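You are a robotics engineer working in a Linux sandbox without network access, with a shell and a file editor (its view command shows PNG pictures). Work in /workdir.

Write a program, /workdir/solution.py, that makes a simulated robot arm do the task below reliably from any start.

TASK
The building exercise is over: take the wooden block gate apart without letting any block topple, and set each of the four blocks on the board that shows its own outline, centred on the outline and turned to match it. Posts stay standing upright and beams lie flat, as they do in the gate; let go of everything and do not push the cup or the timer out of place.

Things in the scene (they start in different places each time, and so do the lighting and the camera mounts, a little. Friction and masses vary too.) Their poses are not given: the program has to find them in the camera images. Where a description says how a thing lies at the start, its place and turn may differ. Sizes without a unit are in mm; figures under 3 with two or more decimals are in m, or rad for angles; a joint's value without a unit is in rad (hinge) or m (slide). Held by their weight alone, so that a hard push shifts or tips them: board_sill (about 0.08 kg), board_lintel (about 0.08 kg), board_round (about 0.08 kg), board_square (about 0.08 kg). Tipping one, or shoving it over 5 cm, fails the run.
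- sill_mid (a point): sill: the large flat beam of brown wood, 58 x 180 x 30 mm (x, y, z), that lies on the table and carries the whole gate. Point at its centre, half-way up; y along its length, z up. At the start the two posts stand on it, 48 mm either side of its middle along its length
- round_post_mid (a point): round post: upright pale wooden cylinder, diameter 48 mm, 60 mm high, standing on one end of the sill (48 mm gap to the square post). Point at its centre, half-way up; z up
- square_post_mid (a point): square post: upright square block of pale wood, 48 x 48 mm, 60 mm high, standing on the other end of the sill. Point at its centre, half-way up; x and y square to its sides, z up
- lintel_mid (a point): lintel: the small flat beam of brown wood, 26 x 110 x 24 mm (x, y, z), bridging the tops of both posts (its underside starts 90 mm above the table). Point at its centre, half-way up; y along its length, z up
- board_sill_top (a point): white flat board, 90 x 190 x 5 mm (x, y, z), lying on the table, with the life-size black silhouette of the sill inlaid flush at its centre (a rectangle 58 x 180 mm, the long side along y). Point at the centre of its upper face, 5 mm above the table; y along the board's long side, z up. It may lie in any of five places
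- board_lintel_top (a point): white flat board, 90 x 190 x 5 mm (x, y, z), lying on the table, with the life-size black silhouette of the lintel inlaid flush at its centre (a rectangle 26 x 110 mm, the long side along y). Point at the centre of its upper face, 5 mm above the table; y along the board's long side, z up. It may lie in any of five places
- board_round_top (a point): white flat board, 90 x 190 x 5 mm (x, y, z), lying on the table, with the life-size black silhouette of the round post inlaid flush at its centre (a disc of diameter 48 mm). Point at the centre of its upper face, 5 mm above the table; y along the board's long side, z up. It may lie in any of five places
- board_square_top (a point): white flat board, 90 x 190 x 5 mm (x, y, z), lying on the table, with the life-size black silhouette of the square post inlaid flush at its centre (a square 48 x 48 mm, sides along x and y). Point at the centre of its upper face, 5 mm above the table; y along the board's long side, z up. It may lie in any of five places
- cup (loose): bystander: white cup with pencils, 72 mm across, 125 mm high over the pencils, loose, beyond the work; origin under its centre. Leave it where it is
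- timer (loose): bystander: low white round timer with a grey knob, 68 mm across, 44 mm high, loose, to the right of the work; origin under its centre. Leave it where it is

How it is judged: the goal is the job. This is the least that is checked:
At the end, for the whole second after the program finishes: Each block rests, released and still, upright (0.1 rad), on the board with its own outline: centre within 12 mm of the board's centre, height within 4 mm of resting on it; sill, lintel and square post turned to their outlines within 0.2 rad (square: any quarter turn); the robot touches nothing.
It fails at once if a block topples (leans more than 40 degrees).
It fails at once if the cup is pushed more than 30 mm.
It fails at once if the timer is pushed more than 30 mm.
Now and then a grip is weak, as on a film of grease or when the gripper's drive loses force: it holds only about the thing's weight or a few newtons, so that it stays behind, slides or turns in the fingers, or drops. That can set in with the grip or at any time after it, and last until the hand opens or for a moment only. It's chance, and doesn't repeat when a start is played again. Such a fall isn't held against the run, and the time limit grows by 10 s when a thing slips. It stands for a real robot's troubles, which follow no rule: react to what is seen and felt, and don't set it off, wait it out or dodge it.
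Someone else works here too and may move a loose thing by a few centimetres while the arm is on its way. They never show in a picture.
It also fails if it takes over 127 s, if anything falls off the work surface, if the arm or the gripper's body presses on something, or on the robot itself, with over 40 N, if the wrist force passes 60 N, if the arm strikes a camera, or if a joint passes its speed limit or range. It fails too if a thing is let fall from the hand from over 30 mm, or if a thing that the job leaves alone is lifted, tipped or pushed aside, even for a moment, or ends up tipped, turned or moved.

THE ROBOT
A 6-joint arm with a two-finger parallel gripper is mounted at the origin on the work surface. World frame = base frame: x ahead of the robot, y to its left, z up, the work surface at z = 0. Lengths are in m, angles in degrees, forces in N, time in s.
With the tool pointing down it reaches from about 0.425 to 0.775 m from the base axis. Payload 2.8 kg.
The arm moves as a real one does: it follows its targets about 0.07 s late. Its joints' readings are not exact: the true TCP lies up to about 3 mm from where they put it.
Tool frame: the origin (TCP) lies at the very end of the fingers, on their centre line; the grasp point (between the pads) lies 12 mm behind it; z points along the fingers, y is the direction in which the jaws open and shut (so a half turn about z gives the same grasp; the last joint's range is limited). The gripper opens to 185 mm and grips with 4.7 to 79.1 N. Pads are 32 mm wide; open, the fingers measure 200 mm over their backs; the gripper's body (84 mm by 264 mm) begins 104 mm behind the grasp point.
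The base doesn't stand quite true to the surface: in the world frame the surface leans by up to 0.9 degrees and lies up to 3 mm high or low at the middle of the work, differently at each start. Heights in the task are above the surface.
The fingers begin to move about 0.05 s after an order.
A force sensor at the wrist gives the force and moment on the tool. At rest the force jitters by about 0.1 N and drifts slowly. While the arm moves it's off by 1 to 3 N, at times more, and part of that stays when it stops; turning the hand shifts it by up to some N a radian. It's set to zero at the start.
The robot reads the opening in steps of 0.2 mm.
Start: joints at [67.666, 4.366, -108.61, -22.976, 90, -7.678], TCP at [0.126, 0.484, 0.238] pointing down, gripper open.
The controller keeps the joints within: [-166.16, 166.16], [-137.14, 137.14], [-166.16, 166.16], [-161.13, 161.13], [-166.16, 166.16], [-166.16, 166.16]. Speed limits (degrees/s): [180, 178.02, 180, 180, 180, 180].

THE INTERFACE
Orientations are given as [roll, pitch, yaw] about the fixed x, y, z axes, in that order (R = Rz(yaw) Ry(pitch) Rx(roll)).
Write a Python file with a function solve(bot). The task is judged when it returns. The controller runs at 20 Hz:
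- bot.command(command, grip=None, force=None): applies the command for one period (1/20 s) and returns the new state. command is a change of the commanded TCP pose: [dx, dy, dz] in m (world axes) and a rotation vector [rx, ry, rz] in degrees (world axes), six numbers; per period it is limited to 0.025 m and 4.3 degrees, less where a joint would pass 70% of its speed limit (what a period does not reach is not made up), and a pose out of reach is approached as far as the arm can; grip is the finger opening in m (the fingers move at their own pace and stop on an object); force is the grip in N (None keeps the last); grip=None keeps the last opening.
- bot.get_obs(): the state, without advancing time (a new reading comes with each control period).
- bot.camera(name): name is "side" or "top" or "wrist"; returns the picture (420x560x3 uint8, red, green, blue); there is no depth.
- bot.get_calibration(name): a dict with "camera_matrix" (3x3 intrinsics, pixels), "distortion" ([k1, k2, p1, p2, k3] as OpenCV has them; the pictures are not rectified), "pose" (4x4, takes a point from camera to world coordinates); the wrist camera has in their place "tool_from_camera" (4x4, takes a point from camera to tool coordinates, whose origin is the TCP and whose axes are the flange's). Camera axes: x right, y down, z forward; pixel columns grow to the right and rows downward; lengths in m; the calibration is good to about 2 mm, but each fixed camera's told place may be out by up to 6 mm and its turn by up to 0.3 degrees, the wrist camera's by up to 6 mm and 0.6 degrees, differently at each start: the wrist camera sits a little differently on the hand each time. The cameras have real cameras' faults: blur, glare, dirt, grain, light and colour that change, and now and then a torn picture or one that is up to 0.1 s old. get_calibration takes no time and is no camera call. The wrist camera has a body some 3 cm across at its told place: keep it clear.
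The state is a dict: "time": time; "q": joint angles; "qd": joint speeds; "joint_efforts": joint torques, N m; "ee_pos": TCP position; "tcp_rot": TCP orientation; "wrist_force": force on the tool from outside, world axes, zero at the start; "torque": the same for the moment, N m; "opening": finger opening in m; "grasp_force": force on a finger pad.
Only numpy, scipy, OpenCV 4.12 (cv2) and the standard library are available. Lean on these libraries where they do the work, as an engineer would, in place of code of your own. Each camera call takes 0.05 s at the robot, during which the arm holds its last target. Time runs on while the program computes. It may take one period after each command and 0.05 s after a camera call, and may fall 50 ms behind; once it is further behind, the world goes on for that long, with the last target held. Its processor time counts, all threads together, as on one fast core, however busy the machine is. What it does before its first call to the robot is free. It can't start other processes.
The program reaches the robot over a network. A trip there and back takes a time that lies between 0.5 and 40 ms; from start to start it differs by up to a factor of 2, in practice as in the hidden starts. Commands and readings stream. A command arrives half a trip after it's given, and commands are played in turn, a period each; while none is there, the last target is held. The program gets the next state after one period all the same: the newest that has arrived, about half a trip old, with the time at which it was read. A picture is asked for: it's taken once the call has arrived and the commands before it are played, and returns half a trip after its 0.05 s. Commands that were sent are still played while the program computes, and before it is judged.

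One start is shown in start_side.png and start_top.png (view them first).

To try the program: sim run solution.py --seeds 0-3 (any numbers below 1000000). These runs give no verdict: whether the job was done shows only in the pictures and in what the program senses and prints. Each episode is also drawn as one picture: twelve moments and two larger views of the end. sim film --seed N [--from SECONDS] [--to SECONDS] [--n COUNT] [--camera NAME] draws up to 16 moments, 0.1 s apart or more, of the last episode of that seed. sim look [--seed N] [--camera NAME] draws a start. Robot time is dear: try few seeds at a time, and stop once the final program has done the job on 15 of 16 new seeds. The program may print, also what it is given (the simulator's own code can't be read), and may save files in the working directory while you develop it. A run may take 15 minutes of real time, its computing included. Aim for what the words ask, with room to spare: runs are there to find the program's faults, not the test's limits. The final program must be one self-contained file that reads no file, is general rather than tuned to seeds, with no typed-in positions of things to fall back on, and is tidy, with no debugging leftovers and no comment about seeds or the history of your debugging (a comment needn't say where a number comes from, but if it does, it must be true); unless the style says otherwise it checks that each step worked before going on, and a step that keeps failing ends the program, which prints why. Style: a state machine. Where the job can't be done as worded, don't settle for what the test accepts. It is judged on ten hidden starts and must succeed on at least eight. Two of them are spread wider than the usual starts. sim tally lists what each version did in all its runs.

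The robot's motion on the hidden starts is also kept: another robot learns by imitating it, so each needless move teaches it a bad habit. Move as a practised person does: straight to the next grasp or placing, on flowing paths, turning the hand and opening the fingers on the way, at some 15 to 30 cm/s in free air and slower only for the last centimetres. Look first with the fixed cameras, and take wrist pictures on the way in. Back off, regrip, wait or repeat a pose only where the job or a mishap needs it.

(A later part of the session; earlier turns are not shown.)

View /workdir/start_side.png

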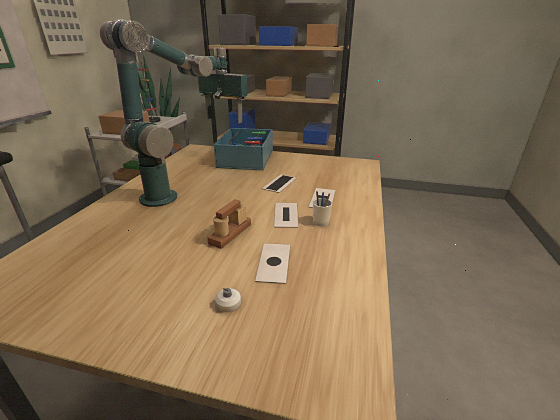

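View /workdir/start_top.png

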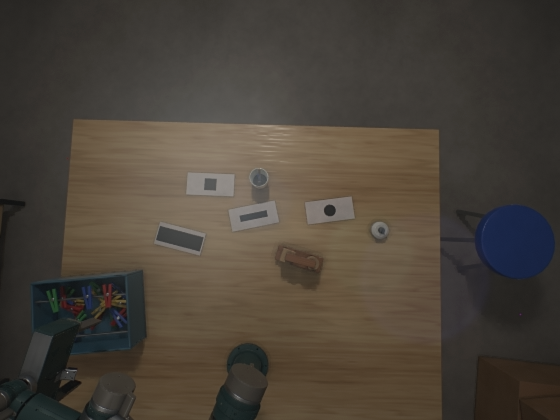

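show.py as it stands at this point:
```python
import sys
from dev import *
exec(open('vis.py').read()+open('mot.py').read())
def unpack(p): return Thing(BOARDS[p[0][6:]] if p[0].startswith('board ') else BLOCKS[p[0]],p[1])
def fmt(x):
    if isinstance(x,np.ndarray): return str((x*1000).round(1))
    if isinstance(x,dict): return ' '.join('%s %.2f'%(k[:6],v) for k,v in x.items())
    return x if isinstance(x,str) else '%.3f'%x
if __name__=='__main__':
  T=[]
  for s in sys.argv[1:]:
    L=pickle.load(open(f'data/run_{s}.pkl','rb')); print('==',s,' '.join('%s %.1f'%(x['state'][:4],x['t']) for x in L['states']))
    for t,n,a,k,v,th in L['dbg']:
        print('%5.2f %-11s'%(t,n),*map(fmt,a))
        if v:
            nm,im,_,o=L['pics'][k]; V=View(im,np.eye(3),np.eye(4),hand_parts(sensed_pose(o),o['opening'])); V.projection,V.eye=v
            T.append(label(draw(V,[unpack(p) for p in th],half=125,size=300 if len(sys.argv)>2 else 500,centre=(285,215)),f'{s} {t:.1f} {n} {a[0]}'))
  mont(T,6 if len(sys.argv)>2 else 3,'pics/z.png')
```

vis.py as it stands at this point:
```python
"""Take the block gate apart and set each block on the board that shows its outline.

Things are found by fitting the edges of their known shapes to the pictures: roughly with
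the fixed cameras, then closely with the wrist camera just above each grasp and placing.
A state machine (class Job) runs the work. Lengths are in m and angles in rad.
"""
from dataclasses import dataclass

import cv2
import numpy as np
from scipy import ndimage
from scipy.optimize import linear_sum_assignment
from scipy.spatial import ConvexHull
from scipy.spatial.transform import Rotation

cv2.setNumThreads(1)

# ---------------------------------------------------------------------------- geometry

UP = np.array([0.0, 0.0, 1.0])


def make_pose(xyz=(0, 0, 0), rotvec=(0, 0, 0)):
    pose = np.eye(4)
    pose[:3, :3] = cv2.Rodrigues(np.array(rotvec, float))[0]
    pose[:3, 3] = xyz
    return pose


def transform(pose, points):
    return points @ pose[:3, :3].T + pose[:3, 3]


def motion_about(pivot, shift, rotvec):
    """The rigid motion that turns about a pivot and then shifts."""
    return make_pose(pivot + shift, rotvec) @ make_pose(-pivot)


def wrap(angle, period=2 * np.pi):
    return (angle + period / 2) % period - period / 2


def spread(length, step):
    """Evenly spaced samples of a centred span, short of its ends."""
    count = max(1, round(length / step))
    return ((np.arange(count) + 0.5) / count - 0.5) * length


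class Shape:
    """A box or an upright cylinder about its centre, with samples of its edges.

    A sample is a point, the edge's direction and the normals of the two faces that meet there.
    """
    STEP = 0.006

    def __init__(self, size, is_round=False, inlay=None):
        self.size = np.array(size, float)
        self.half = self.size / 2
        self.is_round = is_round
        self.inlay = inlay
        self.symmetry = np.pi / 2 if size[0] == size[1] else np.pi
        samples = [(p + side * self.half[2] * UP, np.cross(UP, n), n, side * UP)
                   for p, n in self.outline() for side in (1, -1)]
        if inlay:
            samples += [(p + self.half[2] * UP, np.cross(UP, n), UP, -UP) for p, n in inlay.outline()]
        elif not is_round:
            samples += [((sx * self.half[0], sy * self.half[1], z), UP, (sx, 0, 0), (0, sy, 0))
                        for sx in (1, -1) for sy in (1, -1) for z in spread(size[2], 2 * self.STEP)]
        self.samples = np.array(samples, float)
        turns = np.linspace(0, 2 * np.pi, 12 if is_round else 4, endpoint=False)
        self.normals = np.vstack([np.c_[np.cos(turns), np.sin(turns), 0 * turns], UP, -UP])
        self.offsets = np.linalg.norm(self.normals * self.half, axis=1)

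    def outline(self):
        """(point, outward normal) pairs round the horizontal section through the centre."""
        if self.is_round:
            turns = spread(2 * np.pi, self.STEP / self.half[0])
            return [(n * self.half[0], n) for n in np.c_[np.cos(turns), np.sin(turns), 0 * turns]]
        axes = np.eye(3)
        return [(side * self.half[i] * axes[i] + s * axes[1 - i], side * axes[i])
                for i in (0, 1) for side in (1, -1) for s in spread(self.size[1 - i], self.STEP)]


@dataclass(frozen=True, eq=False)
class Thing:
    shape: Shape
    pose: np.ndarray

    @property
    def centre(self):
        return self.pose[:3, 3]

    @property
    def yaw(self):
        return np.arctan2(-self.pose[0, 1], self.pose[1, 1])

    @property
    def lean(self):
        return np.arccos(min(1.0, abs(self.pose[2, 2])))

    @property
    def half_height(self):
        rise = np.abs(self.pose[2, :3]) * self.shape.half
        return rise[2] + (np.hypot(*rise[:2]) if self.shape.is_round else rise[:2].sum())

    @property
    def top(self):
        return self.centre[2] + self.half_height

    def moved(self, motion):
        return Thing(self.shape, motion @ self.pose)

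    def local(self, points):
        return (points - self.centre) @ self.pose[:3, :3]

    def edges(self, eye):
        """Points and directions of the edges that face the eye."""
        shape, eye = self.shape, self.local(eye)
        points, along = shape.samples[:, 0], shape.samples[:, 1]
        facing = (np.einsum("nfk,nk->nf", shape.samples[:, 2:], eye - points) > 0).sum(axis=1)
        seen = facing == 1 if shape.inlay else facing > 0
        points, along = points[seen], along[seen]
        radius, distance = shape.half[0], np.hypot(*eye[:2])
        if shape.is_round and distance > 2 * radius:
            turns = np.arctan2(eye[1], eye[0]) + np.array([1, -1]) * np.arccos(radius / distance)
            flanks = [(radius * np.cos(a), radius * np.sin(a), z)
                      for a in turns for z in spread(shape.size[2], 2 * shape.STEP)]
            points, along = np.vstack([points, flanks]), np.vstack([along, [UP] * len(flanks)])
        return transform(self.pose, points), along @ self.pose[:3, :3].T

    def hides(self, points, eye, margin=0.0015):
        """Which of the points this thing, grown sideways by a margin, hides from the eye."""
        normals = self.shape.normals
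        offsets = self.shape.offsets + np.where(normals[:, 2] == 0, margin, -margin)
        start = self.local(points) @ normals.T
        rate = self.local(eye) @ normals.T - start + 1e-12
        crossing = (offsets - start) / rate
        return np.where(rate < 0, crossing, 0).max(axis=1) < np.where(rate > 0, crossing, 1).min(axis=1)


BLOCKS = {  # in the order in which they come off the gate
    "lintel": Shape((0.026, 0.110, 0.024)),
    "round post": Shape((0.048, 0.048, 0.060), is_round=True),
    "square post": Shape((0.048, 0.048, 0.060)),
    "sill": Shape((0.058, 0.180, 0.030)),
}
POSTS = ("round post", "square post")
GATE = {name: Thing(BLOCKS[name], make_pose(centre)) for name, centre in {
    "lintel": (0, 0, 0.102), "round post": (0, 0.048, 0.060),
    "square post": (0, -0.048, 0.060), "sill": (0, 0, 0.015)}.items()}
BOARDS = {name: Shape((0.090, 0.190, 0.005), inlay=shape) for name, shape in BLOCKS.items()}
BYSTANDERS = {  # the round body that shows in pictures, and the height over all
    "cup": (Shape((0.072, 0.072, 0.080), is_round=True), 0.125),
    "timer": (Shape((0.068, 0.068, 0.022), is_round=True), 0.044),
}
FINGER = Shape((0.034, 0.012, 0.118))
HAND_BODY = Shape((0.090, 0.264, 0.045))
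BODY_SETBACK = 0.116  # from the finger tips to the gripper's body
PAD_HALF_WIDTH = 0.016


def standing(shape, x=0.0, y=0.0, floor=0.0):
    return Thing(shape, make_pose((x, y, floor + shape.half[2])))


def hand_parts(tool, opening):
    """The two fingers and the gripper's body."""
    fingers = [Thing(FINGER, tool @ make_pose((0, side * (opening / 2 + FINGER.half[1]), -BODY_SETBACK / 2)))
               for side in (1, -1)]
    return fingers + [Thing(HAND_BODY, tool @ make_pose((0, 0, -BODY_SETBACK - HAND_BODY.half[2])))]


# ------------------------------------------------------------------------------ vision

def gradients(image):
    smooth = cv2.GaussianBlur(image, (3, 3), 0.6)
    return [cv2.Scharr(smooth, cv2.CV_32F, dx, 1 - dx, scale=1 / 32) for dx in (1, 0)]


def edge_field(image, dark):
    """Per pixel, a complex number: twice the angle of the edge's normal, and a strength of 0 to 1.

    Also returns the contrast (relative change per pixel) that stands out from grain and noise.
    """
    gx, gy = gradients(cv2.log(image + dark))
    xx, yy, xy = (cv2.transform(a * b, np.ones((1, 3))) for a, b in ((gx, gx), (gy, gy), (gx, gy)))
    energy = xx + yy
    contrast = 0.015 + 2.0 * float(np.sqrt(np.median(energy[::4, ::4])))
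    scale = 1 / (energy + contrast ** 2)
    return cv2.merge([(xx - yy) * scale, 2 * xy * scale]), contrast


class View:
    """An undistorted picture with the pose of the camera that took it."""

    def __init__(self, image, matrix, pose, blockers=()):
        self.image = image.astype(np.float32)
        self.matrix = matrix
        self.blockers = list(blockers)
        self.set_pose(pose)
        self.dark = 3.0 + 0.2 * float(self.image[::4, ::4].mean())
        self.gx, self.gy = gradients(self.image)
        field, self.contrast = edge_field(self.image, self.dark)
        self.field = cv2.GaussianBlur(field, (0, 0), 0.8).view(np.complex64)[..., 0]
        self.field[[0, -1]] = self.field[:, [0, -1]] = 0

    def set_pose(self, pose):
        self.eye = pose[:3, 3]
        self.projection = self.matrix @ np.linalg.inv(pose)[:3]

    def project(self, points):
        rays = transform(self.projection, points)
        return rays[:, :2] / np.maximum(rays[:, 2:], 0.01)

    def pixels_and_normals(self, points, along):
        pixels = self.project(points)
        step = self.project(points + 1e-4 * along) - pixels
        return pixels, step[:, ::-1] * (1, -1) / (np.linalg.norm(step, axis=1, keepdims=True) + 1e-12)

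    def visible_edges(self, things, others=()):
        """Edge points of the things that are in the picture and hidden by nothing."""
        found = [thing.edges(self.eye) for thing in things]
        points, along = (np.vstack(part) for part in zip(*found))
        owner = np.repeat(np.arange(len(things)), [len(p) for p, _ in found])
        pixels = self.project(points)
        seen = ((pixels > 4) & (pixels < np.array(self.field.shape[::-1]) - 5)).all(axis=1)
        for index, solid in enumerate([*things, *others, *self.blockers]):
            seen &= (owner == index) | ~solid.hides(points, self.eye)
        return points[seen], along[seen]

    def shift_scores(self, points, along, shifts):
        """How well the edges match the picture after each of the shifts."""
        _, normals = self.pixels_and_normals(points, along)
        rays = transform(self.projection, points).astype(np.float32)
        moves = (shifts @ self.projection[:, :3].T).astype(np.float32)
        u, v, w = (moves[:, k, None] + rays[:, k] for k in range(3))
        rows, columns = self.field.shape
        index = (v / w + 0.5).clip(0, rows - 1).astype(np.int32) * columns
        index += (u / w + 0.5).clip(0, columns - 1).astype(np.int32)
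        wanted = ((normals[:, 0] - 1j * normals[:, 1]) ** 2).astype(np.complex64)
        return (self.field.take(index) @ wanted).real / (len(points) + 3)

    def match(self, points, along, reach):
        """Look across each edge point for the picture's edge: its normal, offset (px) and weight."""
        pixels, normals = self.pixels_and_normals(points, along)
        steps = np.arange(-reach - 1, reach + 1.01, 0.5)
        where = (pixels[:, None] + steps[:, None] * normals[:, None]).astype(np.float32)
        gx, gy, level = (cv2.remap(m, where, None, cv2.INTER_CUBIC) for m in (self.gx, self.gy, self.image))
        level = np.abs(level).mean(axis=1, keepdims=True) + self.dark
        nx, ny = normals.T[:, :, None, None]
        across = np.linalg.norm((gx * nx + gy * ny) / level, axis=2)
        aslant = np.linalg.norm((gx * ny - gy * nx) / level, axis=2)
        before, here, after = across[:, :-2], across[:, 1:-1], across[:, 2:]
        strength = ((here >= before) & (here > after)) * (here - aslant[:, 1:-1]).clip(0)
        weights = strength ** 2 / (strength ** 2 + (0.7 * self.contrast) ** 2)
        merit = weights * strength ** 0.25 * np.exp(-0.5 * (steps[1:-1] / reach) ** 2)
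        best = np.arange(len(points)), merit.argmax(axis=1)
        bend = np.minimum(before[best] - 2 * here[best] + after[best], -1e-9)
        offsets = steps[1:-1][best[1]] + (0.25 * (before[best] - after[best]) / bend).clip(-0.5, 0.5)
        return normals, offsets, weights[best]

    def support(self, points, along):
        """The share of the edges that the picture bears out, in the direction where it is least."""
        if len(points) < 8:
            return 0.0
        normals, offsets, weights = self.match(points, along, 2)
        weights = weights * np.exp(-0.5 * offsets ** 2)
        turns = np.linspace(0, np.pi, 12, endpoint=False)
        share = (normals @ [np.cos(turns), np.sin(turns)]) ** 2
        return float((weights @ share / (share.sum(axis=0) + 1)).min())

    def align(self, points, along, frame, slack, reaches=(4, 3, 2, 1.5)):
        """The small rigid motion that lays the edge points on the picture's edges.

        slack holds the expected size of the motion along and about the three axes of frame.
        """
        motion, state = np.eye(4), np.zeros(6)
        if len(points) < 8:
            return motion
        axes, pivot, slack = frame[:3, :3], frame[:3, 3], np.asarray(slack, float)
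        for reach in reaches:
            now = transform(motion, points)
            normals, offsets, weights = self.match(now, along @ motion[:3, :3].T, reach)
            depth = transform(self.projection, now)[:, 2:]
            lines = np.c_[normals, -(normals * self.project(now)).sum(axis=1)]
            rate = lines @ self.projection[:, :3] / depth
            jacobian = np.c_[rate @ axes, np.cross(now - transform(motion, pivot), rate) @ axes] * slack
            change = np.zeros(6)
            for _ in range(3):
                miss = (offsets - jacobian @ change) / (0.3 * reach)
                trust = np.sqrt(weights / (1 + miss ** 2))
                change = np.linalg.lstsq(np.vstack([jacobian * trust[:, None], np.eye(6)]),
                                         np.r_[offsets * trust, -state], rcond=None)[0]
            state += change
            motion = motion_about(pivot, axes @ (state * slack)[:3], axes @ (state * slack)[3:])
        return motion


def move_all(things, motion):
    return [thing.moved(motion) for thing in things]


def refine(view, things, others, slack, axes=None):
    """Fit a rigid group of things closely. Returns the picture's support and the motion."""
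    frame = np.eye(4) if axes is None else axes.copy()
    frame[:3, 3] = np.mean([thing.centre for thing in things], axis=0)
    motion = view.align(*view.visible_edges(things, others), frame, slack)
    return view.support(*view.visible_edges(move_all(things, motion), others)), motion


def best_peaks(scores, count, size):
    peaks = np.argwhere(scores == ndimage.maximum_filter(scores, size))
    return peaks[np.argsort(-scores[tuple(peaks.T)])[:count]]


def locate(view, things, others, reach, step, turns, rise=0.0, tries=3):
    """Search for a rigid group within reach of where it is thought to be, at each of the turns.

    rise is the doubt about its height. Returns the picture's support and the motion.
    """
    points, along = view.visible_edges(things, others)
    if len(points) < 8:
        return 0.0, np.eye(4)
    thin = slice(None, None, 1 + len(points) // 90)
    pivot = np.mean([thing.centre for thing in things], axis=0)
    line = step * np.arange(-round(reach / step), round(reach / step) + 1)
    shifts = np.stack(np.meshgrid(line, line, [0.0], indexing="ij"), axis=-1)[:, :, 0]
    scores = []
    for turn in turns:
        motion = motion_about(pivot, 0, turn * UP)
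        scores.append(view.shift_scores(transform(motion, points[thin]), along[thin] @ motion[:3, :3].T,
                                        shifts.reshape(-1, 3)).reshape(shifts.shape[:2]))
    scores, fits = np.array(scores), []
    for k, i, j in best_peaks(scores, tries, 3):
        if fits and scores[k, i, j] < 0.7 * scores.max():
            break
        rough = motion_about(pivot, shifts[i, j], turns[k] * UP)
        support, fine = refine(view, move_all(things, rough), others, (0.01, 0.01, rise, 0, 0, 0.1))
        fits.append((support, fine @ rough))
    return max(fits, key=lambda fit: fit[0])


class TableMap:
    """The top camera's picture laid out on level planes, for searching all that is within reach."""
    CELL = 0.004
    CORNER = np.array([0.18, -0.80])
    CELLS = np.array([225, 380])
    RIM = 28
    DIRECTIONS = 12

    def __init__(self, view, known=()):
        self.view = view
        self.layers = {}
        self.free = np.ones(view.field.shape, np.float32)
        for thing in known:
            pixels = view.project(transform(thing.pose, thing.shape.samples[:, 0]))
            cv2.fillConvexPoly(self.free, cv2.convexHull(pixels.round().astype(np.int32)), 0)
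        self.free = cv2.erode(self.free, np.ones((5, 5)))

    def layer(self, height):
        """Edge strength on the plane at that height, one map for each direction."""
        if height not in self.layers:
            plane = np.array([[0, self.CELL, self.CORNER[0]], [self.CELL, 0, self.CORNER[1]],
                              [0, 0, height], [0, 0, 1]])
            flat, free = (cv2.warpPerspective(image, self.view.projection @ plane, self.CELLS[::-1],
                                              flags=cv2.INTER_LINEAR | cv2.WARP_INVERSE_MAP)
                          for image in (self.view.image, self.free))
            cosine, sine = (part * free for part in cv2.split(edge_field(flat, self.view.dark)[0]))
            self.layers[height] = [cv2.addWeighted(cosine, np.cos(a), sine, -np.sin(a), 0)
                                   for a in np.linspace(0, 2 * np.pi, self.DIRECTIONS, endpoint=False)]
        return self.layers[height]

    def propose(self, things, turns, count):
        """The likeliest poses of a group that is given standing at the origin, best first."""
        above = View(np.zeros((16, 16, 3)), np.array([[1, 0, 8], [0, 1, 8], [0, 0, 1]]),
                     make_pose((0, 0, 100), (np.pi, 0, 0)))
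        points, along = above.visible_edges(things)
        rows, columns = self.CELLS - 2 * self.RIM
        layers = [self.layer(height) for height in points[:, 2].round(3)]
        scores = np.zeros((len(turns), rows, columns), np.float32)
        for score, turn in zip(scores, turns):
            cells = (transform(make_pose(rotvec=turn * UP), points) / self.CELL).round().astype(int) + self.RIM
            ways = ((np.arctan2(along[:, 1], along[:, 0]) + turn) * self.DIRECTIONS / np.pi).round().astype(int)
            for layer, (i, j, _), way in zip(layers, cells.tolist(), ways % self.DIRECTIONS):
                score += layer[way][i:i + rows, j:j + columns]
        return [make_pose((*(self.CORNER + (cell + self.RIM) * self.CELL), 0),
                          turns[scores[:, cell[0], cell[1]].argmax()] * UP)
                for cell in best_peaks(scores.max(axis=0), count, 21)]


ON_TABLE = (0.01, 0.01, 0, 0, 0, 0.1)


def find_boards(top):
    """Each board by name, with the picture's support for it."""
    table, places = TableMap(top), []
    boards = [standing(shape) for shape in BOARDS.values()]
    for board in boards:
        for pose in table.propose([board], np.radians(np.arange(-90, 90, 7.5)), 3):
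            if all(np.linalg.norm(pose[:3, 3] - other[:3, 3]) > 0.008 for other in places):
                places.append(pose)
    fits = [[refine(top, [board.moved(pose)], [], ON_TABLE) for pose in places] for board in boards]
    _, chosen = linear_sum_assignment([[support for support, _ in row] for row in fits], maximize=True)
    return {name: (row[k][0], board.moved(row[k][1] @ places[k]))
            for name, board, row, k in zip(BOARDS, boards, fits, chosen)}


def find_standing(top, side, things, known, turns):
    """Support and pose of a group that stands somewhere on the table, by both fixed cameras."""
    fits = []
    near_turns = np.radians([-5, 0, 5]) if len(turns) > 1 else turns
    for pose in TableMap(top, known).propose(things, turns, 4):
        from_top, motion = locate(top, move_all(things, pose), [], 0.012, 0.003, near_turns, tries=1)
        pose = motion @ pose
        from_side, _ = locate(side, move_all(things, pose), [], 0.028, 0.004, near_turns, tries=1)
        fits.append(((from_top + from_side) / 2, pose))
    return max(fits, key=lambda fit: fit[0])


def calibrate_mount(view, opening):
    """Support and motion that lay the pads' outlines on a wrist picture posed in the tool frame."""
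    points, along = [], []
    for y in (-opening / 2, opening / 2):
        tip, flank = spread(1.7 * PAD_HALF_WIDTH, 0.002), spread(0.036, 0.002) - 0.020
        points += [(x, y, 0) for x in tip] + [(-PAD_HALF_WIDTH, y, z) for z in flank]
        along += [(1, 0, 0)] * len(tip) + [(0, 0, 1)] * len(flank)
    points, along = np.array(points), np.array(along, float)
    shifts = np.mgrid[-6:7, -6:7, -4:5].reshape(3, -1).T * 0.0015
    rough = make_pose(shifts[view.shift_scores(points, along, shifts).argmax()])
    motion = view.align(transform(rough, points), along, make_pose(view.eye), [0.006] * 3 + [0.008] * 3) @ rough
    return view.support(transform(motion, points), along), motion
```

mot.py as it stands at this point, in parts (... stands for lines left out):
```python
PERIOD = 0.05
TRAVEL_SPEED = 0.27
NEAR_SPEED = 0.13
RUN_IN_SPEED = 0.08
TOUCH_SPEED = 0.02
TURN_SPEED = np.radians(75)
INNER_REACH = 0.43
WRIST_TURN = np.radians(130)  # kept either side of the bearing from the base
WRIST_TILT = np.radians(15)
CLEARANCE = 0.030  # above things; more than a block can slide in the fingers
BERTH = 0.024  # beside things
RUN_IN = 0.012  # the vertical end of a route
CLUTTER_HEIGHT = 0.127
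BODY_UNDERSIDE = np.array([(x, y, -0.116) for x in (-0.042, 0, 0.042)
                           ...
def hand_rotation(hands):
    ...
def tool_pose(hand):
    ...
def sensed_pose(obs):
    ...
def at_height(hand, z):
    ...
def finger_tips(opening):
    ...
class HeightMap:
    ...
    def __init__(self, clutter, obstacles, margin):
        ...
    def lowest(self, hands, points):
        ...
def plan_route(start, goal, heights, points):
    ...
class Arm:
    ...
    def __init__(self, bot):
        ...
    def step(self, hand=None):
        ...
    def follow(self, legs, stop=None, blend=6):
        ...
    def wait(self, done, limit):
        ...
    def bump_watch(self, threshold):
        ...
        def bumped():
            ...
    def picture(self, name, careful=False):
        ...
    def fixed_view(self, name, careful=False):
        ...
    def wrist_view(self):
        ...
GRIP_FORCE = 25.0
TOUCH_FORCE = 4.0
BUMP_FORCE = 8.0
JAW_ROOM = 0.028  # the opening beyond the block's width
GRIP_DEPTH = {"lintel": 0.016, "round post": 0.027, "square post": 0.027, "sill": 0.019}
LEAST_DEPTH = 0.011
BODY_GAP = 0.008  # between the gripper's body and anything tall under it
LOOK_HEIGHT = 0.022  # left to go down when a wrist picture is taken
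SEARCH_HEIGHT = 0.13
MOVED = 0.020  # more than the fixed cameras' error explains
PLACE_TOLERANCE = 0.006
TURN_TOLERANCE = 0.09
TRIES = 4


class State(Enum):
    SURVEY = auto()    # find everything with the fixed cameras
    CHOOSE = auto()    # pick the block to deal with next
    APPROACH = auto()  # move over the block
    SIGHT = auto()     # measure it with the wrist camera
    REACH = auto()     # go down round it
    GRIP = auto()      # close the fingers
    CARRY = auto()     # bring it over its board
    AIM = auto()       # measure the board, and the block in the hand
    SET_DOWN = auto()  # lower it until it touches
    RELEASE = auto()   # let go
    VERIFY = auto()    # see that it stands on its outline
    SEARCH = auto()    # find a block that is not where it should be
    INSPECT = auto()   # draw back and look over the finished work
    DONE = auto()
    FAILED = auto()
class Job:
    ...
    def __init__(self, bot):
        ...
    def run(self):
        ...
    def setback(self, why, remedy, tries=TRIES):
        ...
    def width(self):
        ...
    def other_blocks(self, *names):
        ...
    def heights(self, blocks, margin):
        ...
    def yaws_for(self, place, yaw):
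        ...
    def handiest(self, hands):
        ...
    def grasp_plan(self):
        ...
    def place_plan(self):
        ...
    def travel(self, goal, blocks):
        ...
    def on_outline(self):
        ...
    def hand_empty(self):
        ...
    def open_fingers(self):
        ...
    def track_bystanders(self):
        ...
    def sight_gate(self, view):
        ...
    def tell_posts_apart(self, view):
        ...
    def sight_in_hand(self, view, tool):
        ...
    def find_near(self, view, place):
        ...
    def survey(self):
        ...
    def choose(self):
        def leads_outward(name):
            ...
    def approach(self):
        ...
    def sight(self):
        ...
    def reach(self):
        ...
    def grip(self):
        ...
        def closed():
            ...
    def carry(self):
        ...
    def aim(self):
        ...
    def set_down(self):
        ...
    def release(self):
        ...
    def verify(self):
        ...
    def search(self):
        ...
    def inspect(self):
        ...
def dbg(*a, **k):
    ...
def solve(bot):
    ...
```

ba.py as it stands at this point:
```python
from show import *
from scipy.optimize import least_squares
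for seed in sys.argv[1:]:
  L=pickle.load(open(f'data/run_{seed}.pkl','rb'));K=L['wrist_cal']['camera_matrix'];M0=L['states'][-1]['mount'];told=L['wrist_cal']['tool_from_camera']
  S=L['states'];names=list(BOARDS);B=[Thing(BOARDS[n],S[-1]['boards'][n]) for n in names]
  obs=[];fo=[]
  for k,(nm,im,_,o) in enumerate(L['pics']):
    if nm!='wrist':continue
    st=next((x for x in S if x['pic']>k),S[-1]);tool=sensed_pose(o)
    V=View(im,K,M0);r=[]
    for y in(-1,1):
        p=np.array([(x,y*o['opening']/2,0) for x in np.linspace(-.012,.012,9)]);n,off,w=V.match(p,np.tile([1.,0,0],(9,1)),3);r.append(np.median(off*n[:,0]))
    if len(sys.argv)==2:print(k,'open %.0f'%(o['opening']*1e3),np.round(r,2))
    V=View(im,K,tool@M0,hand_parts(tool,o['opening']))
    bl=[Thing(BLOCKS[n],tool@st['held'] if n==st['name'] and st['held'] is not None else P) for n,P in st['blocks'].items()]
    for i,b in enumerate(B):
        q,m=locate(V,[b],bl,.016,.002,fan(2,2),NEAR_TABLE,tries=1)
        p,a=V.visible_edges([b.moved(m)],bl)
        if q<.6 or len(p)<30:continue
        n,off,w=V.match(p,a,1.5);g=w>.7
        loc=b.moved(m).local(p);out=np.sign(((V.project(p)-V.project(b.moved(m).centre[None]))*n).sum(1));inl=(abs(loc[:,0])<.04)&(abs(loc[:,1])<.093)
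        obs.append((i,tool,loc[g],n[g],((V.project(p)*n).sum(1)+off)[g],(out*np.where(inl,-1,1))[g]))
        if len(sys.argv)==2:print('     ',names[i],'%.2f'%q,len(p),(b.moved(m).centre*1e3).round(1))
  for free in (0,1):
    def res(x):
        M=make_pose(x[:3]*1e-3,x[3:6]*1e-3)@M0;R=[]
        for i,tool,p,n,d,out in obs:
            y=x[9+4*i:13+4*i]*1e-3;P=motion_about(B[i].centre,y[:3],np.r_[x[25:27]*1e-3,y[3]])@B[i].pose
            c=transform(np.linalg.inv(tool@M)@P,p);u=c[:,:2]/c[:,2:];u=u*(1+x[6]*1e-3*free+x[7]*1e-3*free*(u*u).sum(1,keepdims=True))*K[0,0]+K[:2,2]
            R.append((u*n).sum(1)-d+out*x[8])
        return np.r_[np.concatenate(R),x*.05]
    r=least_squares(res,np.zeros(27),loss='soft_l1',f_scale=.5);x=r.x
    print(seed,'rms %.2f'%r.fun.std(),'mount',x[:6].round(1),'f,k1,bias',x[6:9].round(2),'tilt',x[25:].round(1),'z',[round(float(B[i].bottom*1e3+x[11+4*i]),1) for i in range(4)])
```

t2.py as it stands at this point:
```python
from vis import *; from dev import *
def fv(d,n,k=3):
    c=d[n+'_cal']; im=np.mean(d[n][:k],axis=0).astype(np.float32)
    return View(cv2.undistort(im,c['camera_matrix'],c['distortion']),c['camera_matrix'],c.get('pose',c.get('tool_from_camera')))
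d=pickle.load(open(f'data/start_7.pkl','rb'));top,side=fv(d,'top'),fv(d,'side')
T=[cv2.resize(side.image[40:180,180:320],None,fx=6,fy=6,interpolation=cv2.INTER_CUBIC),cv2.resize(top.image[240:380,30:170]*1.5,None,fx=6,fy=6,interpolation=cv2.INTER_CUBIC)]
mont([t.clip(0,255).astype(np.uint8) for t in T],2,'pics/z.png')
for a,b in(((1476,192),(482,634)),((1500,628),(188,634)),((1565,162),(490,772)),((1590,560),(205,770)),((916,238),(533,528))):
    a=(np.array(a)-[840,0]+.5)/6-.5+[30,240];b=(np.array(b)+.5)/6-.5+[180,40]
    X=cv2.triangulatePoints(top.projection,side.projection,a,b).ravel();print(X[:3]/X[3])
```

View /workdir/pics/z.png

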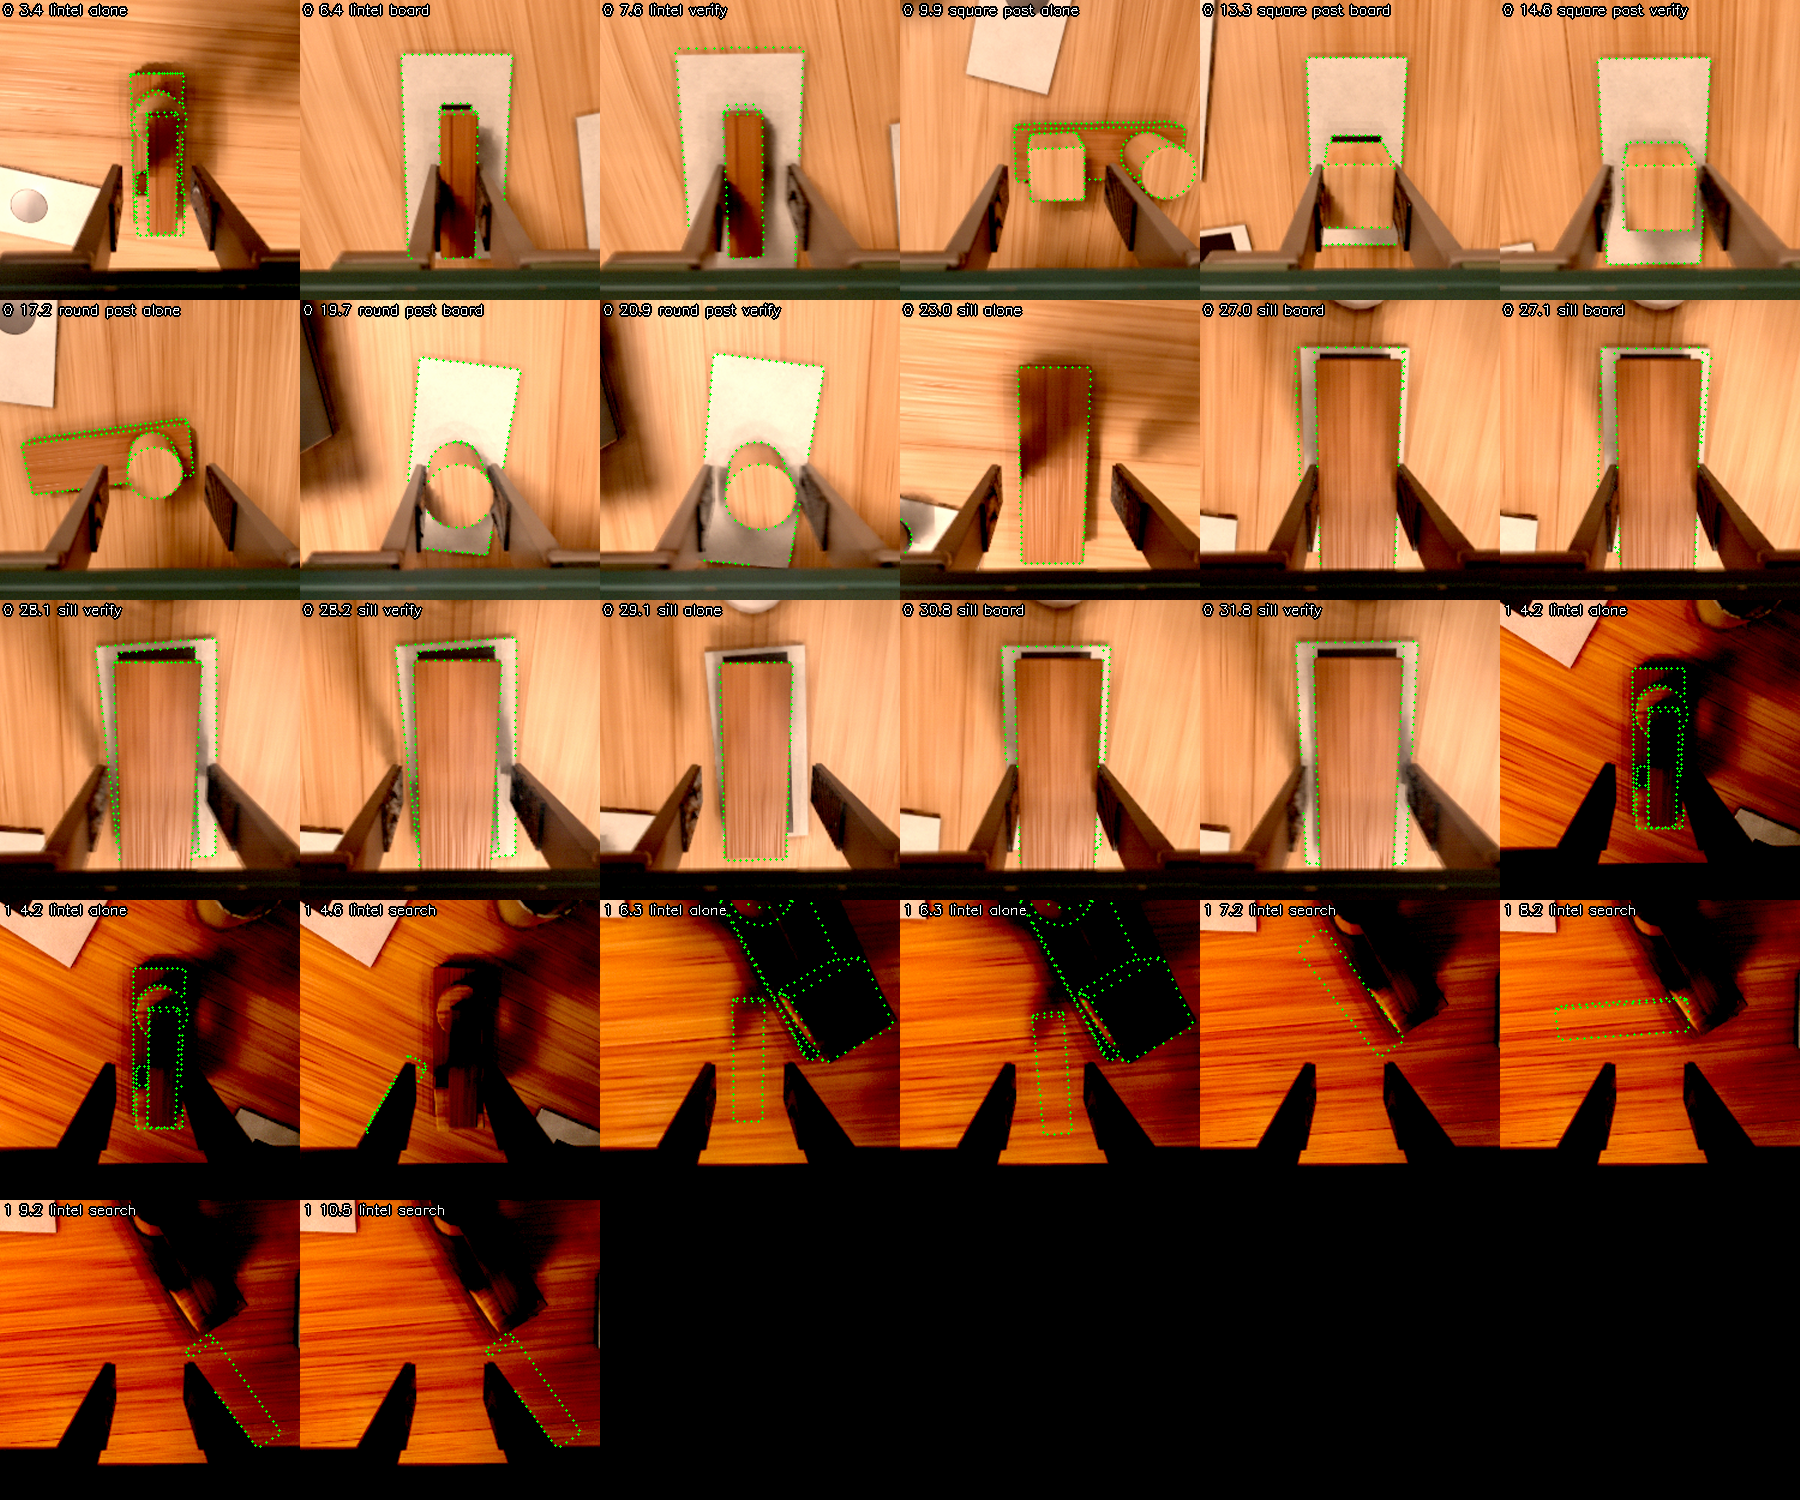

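```bash
cd /workdir; cp data/run_0.pkl data/run_0a.pkl; cp data/run_1.pkl data/run_1a.pkl; python3 - <<'E'
s=open('vis.py').read()
a=s.index('def gradients(');b=s.index('    def align(')
s=s[:a]+'''DIRECTIONS = 12


class Edges:
    """The edges of an image: its change per pixel relative to the local light level."""

    def __init__(self, image, level):
        dark = 2.0 + 0.2 * float(level[::4, ::4].mean())
        level = cv2.blur(level, (13, 13)) + dark
        smooth = cv2.GaussianBlur(image, (3, 3), 0.6)
        self.gx, self.gy = (np.atleast_3d(cv2.Scharr(smooth, cv2.CV_32F, dx, 1 - dx, scale=1 / 32) / level)
                            for dx in (1, 0))
        mean = np.full((1, self.gx.shape[2]), 1 / self.gx.shape[2])
        xx, yy, xy = (cv2.transform(product, mean) for product in (self.gx ** 2, self.gy ** 2, self.gx * self.gy))
        energy = xx + yy
        self.contrast = 0.008 + 2.0 * float(np.sqrt(np.median(energy[::4, ::4])))  # stands out from the grain
        scale = 1 / (energy + self.contrast ** 2)
        self.cosine, self.sine = (xx - yy) * scale, 2 * xy * scale  # of twice the normal's angle

    @cached_property
    def sharp(self):
        """Edge strength from 0 to 1, one map for each direction of the normal."""
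        turns = np.linspace(0, 2 * np.pi, DIRECTIONS, endpoint=False)
        maps = np.array([cv2.addWeighted(self.cosine, np.cos(a), self.sine, np.sin(a), 0) for a in turns])
        return np.maximum(maps, 0, out=maps)

    @cached_property
    def wide(self):
        """The same, widened for a search in coarse steps."""
        return np.array([cv2.dilate(layer, np.ones((3, 3))) for layer in self.sharp])


def direction_index(angle):
    return np.round(angle * DIRECTIONS / np.pi).astype(np.int32) % DIRECTIONS


class View:
    """An undistorted picture with the pose of the camera that took it.

    Edges are taken from the colours, or from tone, an (image, light level) pair made of them.
    """

    def __init__(self, image, matrix, pose, blockers=(), tone=None):
        self.image = np.asarray(image, np.float32)
        self.matrix, self.pose, self.blockers = matrix, pose, blockers
        self.tone = tone or (self.image, self.image)
        self.eye = pose[:3, 3]
        self.projection = matrix @ np.linalg.inv(pose)[:3]

    @cached_property
    def edges(self):
        return Edges(*self.tone)

    def for_boards(self):
        """This view in blue alone, in which all wood is dark and a board is bright."""
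        blue = cv2.extractChannel(self.image, 2)
        return View(self.image, self.matrix, self.pose, self.blockers, (blue, blue))

    def for_wood(self, white):
        """This view in a tone that is zero for black and for the given white, so outlines vanish."""
        red, _, blue = cv2.split(self.image)
        warmth = red - blue * float((white[0] + 1) / (white[2] + 1))
        return View(self.image, self.matrix, self.pose, self.blockers, (warmth, red))

    def project(self, points):
        rays = transform(self.projection, points)
        return rays[:, :2] / np.maximum(rays[:, 2:], 0.01)

    def colours(self, points):
        return cv2.remap(self.image, self.project(points).astype(np.float32)[None], None, cv2.INTER_LINEAR)[0]

    def pixels_and_normals(self, points, along):
        pixels = self.project(points)
        step = self.project(points + 1e-4 * along) - pixels
        return pixels, step[:, ::-1] * (1, -1) / (np.linalg.norm(step, axis=1, keepdims=True) + 1e-12)

    def visible_edges(self, things, others=()):
        """Edge points of the things that are in the picture and hidden by nothing."""
        found = [thing.edges(self.eye) for thing in things]
        points, along = (np.vstack(part) for part in zip(*found))
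        owner = np.repeat(np.arange(len(things)), [len(p) for p, _ in found])
        pixels = self.project(points)
        seen = ((pixels > 4) & (pixels < np.array(self.image.shape[1::-1]) - 5)).all(axis=1)
        for index, solid in enumerate([*things, *others, *self.blockers]):
            seen &= (owner == index) | ~solid.hides(points, self.eye)
        return points[seen], along[seen]

    def shift_scores(self, maps, points, along, shifts):
        """How well the edges match the maps after each of the shifts; rare directions count more."""
        _, normals = self.pixels_and_normals(points, along)
        rays = transform(self.projection, points).astype(np.float32)
        moves = (shifts.reshape(-1, 3) @ self.projection[:, :3].T).astype(np.float32)
        u, v, w = (moves[:, k, None] + rays[:, k] for k in range(3))
        _, rows, columns = maps.shape
        index = (v / w + 0.5).clip(0, rows - 1).astype(np.int32) * columns
        index += (u / w + 0.5).clip(0, columns - 1).astype(np.int32)
        index += direction_index(np.arctan2(normals[:, 1], normals[:, 0])) * (rows * columns)
        weights = ((normals @ normals.T) ** 2).sum(axis=1) ** -0.5
        return (maps.take(index) @ np.float32(weights / weights.sum())).reshape(shifts.shape[:-1])

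    def match(self, points, along, reach):
        """Look across each edge point for the picture's edge.

        Returns its normal, its offset in pixels, its weight, and whether it is too dark there to tell.
        """
        pixels, normals = self.pixels_and_normals(points, along)
        steps = np.arange(-reach - 1, reach + 1.01, 0.5)
        where = (pixels[:, None] + steps[:, None] * normals[:, None]).astype(np.float32)
        gx, gy, colour = (np.atleast_3d(cv2.remap(image, where, None, cv2.INTER_CUBIC))
                          for image in (self.edges.gx, self.edges.gy, self.image))
        nx, ny = normals.T[:, :, None, None]
        across = np.sqrt(np.mean((gx * nx + gy * ny) ** 2, axis=2))
        aslant = np.sqrt(np.mean((gx * ny - gy * nx) ** 2, axis=2))
        before, here, after = across[:, :-2], across[:, 1:-1], across[:, 2:]
        strength = ((here >= before) & (here > after)) * (here - aslant[:, 1:-1]).clip(0)
        weights = strength ** 2 / (strength ** 2 + (0.7 * self.edges.contrast) ** 2)
        merit = np.sqrt(strength) * np.exp(-0.5 * (steps[1:-1] / reach) ** 2)
        best = np.arange(len(points)), merit.argmax(axis=1)
        bend = np.minimum(before[best] - 2 * here[best] + after[best], -1e-9)
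        offsets = steps[1:-1][best[1]] + (0.25 * (before[best] - after[best]) / bend).clip(-0.5, 0.5)
        return normals, offsets, weights[best], colour.max(axis=(1, 2)) < 4

    def support(self, points, along):
        """The share of the edges that the picture bears out, with stress on the weakest direction."""
        if len(points) < 8:
            return 0.0
        normals, offsets, weights, blind = self.match(points, along, 2)
        weights = np.maximum(weights * np.exp(-0.5 * offsets ** 2), blind * 0.8 * SEEN)
        turns = np.linspace(0, np.pi, DIRECTIONS, endpoint=False)
        share = (normals @ [np.cos(turns), np.sin(turns)]) ** 2
        borne_out = weights @ share / (share.sum(axis=0) + 1)
        return float(np.sqrt(borne_out.min() * borne_out.mean()))

'''+s[b:]
s=s.replace("normals, offsets, weights = self.match(now","normals, offsets, weights, _ = self.match(now").replace("reaches=(4, 3, 2, 1.5)","reaches=(3, 2, 1.5)")
s=s.replace("from enum import Enum, auto\n","from enum import Enum, auto\nfrom functools import cached_property\n")
a=s.index('def candidates(');b=s.index('def has_left(')
s=s[:a]+'''def scan(view, maps, points, along, pivot, shifts, rotvecs):
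    """Scores of the edges for each turn about the pivot and each shift."""
    thin = slice(None, None, 1 + len(points) // 130)
    motions = [motion_about(pivot, 0, rotvec) for rotvec in rotvecs]
    return np.array([view.shift_scores(maps, transform(motion, points[thin]), along[thin] @ motion[:3, :3].T, shifts)
                     for motion in motions])


def settle(view, things, others, slack=ON_TABLE, axes=np.eye(3)):
    """Fit a rigid group that is up to some millimetres and degrees off. Returns support and motion."""
    points, along = view.visible_edges(things, others)
    if len(points) < 8:
        return 0.0, np.eye(4)
    pivot, line = middle(things), np.linspace(-0.005, 0.005, 9)
    shifts = (line[:, None, None] * axes[:, 0] + line[:, None] * axes[:, 1]).reshape(-1, 3)
    if slack[2] > 0.002:
        sight_line = (view.eye - pivot) / ((view.eye - pivot) @ axes[:, 2])
        shifts = np.vstack([shifts + rise * sight_line for rise in slack[2] * np.linspace(-1.6, 1.6, 5)])
    rotvecs = np.outer(fan(3, 1.5) if slack[5] else [0], axes[:, 2])
    scores = scan(view, view.edges.sharp, points, along, pivot, shifts, rotvecs)
    turn, shift = np.unravel_index(scores.argmax(), scores.shape)
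    rough = motion_about(pivot, shifts[shift], rotvecs[turn])
    points, along = transform(rough, points), along @ rough[:3, :3].T
    motion = view.align(points, along, pivot + shifts[shift], slack, axes) @ rough
    return view.support(*view.visible_edges(move_all(things, motion), others)), motion


def candidates(view, things, others, reach, turns, slack=ON_TABLE, axes=np.eye(3), count=2):
    """The best fits, as (support, motion), of a rigid group within reach of its place.

    The group is shifted along the first two of the axes and turned about the third.
    """
    points, along = view.visible_edges(things, others)
    if len(points) < 8:
        return []
    pivot, line = middle(things), np.arange(-reach, reach + CELL / 2, CELL)
    shifts = line[:, None, None] * axes[:, 0] + line[:, None] * axes[:, 1]
    rotvecs = np.outer(turns, axes[:, 2])
    fits = []
    for k, i, j in best_peaks(scan(view, view.edges.wide, points, along, pivot, shifts, rotvecs), count, 5):
        rough = motion_about(pivot, shifts[i, j], rotvecs[k])
        support, fine = settle(view, move_all(things, rough), others, slack, axes)
        fits.append((support, fine @ rough))
    return fits


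def best_fit(fits):
    return max(fits, key=lambda fit: fit[0], default=(0.0, np.eye(4)))


def track(view, things, others, slack=ON_TABLE, reach=0.06, degrees=28):
    """Support and motion of a rigid group, which has stayed put unless it fits clearly better nearby."""
    turns = [0.0] if len(things) == 1 and things[0].shape.is_round else fan(degrees, 4)
    stayed = settle(view, things, others, slack)
    if stayed[0] > CERTAIN:
        return stayed
    moved = best_fit(candidates(view, things, others, reach, turns, slack))
    away = distance(transform(moved[1], middle(things)), middle(things))
    return moved if moved[0] > stayed[0] + CLEARLY_BETTER * min(1.0, away / MOVED) else stayed


'''+s[b:]
a=s.index('def has_left(');b=s.index('# The grid of maps')
s=s[:a]+'''def has_left(view, block, board):
    """Whether a fixed camera clearly shows the block away from the middle of its board."""
    support, motion = track(view, [board], [block], degrees=8)
    if support < SEEN + CLEARLY_BETTER:
        return False
    block = block.moved(motion)
    stayed, _ = settle(view, [block], [])
    support, motion = track(view, [block], [])
    dbg('left', stayed, support, block.moved(motion).centre - block.centre)
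    return support > max(stayed, SEEN) + 2 * CLEARLY_BETTER and distance(block.moved(motion).centre, block.centre) > 0.01


'''+s[b:]
s=s.replace("view.field.shape","view.image.shape[:2]").replace("    DIRECTIONS = 12\n\n    def __init__(self, view, mask)","\n    def __init__(self, view, mask)")
a=s.index('            field, _ = edge_field(');b=s.index('        return self.layers[height]')
s=s[:a]+'''            flat = lay_flat(self.view, self.view.image, height)
            maps = Edges(flat, flat).sharp * lay_flat(self.view, self.mask, height)
            self.layers[height] = maps - np.roll(maps, DIRECTIONS // 2, axis=0)
'''+s[b:]
s=s.replace("ways = ((np.arctan2(along[:, 1], along[:, 0]) + turn) * self.DIRECTIONS / np.pi).round().astype(int)","ways = direction_index(-np.arctan2(along[:, 1], along[:, 0]) - turn)").replace("ways % self.DIRECTIONS","ways")
s=s.replace("locate(top, move_all(things, pose), [], 0.012, 0.003, near_turns, tries=1)","best_fit(candidates(top, move_all(things, pose), [], 0.012, near_turns, count=1))")
s=s.replace("locate(side, move_all(things, pose), [], 0.028, 0.004, near_turns, tries=1)","best_fit(candidates(side, move_all(things, pose), [], 0.028, near_turns, count=1))")
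s=s.replace("    return max(fits, key=lambda fit: fit[0])\n","    return best_fit(fits)\n")
s=s.replace("view.shift_scores(points, along, shifts).argmax()","view.shift_scores(view.edges.sharp, points, along, shifts).argmax()")
s=s.replace("CLEARLY_BETTER = 0.1  # in support\n","CERTAIN = 0.75  # support that needs no search for a better fit\nCLEARLY_BETTER = 0.1  # in support\nMOVED = 0.020  # farther than the fixed cameras' error explains\n").replace("SEEN = 0.35","SEEN = 0.4")
s=s.replace('''FINGER = Thing(Shape((0.033, 0.007, 0.150)), make_pose((0, 0.0035, -0.073)))''','''FINGER = [Thing(Shape((0.033, 0.005, 0.150)), make_pose((0, 0.0025, -0.075))),
          Thing(Shape((0.033, 0.005, 0.150)), make_pose((0, 0.0085, -0.075), (0.075, 0, 0)))]''')
s=s.replace('''    finger = FINGER.moved(make_pose((0, opening / 2, 0)))
    return [part.moved(tool) for part in (finger, finger.moved(make_pose(rotvec=np.pi * UP)), HOUSING)]''','''    sides = [make_pose(rotvec=turn * UP) @ make_pose((0, opening / 2, 0)) for turn in (0, np.pi)]
    return [part.moved(tool @ side) for side in sides for part in FINGER] + [HOUSING.moved(tool)]''')
open('vis.py','w').write(s)
s=open('mot.py').read().replace("MOVED = 0.020  # more than the fixed cameras' error explains\n","");open('mot.py','w').write(s)
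E
cat > bench.py <<'E'
from show import *
rng=np.random.default_rng(0);T=[]
for seed in sys.argv[1:]:
  L=pickle.load(open(f'data/run_{seed}.pkl','rb'));K=L['wrist_cal']['camera_matrix'];S=L['states']
  for st in S:
    if st['state'] not in('sight','aim','verify'):continue
    nm,im,_,o=L['pics'][st['pic']];tool=sensed_pose(o);V=View(im,K,tool@st['mount'],hand_parts(tool,o['opening']));n=st['name']
    bl={k:Thing(BLOCKS[k],P) for k,P in st['blocks'].items()};bd=Thing(BOARDS[n],st['boards'][n])
    if st['held'] is not None: bl[n]=Thing(BLOCKS[n],tool@st['held'])
    if st['state']=='sight': g=st['in_gate'] if n in st['in_gate'] else [n];th=[bl[k] for k in g];ot=[v for k,v in bl.items() if k not in g];W=V
    else: th=[bd];ot=list(bl.values());W=V.for_boards()
    t0=time.process_time();q,m=track(W,th,ot,NEAR_TABLE);dt=time.process_time()-t0;ref=move_all(th,m);E=[]
    for i in range(12):
        r=.012 if i<6 else .04
        p=move_all(ref,motion_about(middle(ref),rng.uniform(-1,1,3)*(r,r,.005),UP*rng.uniform(-r,r)*6));q2,m2=track(W,p,ot,NEAR_TABLE);E.append(middle(move_all(p,m2))-middle(ref))
    E=np.array(E)*1e3
    print(seed,'%.1f %-6s %-11s q %.2f %3.0fms'%(st['t'],st['state'],n,q,dt*1e3),fmt(middle(ref)-middle(th)),'floor %.1f'%(min(t.bottom for t in ref)*1e3),'xy',np.hypot(*E.T[:2]).round().astype(int),'z %.1f %.1f'%(E[:,2].min(),E[:,2].max()))
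    if st['state']!='sight':
        white=np.median(V.colours(transform(ref[0].pose,np.array([(x,y,0) for x in(-.04,.04) for y in(-.085,-.06,.06,.085)]))),axis=0)
        c=V.colours(transform(ref[0].pose,ref[0].shape.samples[:,0]*.92));white=c[np.argsort(c[:,2])[-len(c)//5:]].mean(axis=0)
        W=V.for_wood(white)
        for X in(V,W):
            if st['held'] is not None:
                ax=tool[:3,[2,0,1]];sl=(.004,.004,.0005,0,0,.05);r=[settle(X,[bl[n]],[],(.004,.004,.0005,0,0,0),ax),best_fit(candidates(X,[bl[n]],[],.028,fan(36,6),sl,ax))]
            else: b=bl[n]=standing(BLOCKS[n],*bl[n].centre[:2],ref[0].top,bl[n].yaw);r=[settle(X,[b],[]),track(X,[b],[])]
            print('          ',*['%.2f %s %.0f'%(q,fmt(bl[n].moved(m).centre-bl[n].centre),np.degrees(bl[n].moved(m).lean)) for q,m in r])
        ref=ref+[bl[n].moved(r[0][1])]
    T.append(label(draw(V,ref,half=115,size=300,centre=(285,210)),f"{seed} {st['t']:.1f} {st['state']}"))
mont(T,6,'pics/z.png')
E
export OPENBLAS_NUM_THREADS=1; python3 bench.py 0a 1a
```

```text
0a 3.3 sight  lintel      q 0.63 121ms [-5.5 -5.6  0.9] floor 0.9 xy [1 1 1 1 1 1 0 1 1 1 1 1] z -2.5 5.1
0a 6.4 aim    lintel      q 0.89  20ms [1.4 1.  1.7] floor 1.7 xy [0 0 0 0 0 0 0 0 0 0 0 0] z -0.0 0.3
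           0.78 [0.6 0.8 5.7] 0 0.80 [0.5 0.6 4.5] 1
           0.71 [0.5 1.  5. ] 0 0.73 [0.7 1.9 5.2] 6
0a 7.5 verify lintel      q 0.82  49ms [-9.   2.6  3.2] floor 4.6 xy [0 0 0 0 0 0 0 0 0 0 0 0] z 0.1 0.3
           0.37 [-5.   2.6  0. ] 0 0.64 [-8.7  3.2  0. ] 0
           0.36 [-5.1  2.5  0. ] 0 0.68 [-8.6  3.4  0. ] 0
0a 9.8 sight  square post q 0.64  81ms [ 1.7 -0.3  5.2] floor 4.5 xy [0 0 0 0 0 0 0 0 0 0 0 0] z 0.0 0.4
0a 13.2 aim    square post q 0.95  20ms [1.9 0.7 2.7] floor 2.7 xy [0 0 0 0 0 0 0 0 0 0 0 0] z -0.1 0.0
           0.75 [0.2 0.7 3.3] 0 0.75 [0.2 0.7 3.5] 0
           0.73 [0.1 0.7 3.7] 0 0.77 [0.1 0.6 3.1] 1
0a 14.5 verify square post q 0.94  20ms [-0.5  0.6  0.6] floor 2.8 xy [0 0 0 0 0 0 0 0 0 0 0 0] z -0.3 0.1
           0.62 [-0.8  1.9  0. ] 0 0.62 [-0.8  1.9  0. ] 0
           0.69 [0.1 0.9 0. ] 0 0.69 [0.1 0.9 0. ] 0
0a 17.1 sight  round post  q 0.70  85ms [-0.9  0.4  1.4] floor 2.1 xy [0 0 0 0 0 0 0 0 0 0 0 0] z -0.1 0.4
0a 19.7 aim    round post  q 0.93  14ms [ 2.  -2.5  6.4] floor 6.4 xy [0 0 0 0 0 0 0 0 0 0 0 0] z -0.1 -0.0
           0.69 [0.2 0.9 3.4] 0 0.69 [0.2 1.1 3.1] 1
           0.69 [0.2 0.4 2.7] 0 0.70 [0.1 1.  4.2] 1
0a 20.8 verify round post  q 0.93  22ms [0.1 0.3 1.1] floor 7.0 xy [0 0 0 0 0 0 0 0 0 0 0 0] z -0.2 0.4
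           0.72 [0.4 1.7 0. ] 0 0.72 [0.4 1.7 0. ] 0
           0.70 [0.4 1.9 0. ] 0 0.70 [0.4 1.9 0. ] 0
0a 22.9 sight  sill        q 0.77  31ms [-0.6  1.4  3.3] floor 4.2 xy [ 2  0 11  0 11  0  0  0  2  2  0  2] z -2.5 1.3
0a 26.9 aim    sill        q 0.92  18ms [ 1.9  2.3 -0.3] floor -0.3 xy [0 0 0 0 0 0 0 1 0 4 0 0] z -4.3 7.7
           0.76 [ 0.1 -1.  -2.5] 0 0.77 [-0.  -0.5 -1.4] 2
           0.84 [-0.  -1.8 -4.4] 0 0.90 [-0.1 -1.3 -2.4] 3
0a 27.0 aim    sill        q 0.78  19ms [1.7 2.3 0.1] floor 0.1 xy [0 0 0 0 0 0 0 0 0 0 0 0] z -0.9 0.1
           0.88 [-0.1  0.4 -0.1] 2 0.88 [-0.1  0.4 -0.1] 2
           0.87 [-0.2  0.1 -1.4] 2 0.89 [-1.   7.1 -0.9] 3
0a 28.1 verify sill        q 0.86  26ms [-4.8 -2.  -1.5] floor 0.0 xy [ 0  0  0  0  0  0  0  0  0  0 12 16] z -13.1 0.6
           0.55 [0.4 0.7 0. ] 0 0.72 [0.1 7.7 0. ] 0
           0.59 [ 0.2 -3.4  0. ] 0 0.89 [-0.3  7.2  0. ] 0
0a 29.0 sight  sill        q 0.80  27ms [-0.1  0.1 -2.9] floor 3.0 xy [0 0 0 0 0 0 0 0 0 0 0 0] z -0.1 0.1
0a 30.7 aim    sill        q 0.92  20ms [-0.3  0.2 -2.8] floor -1.9 xy [0 0 0 0 0 0 0 0 0 0 0 0] z -0.7 -0.0
           0.77 [ 0.  -0.9 -0.5] 0 0.78 [-0.  -0.7 -0.1] 1
           0.90 [-0.1 -1.3 -1.7] 0 0.89 [-0.1 -1.1 -1.3] 1
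0a 31.7 verify sill        q 0.84  17ms [ 0.5 -0.4  2.5] floor 0.5 xy [3 0 0 0 0 0 6 0 0 0 0 0] z -4.1 6.5
           0.77 [0.1 1.7 0. ] 0 0.77 [0.1 1.7 0. ] 0
           0.87 [ 0.4 -2.4  0. ] 0 0.87 [ 0.4 -2.4  0. ] 0
1a 4.1 sight  lintel      q 0.53  76ms [  4.  -12.5  -1.4] floor -1.4 xy [0 0 0 0 0 0 0 0 0 0 0 0] z -4.2 6.2
1a 6.2 sight  lintel      q 0.22  64ms [-3.9  1.2  5.1] floor 7.3 xy [14  4 13 14 33  8  0 37 26 78 23 21] z -11.1 7.0
```

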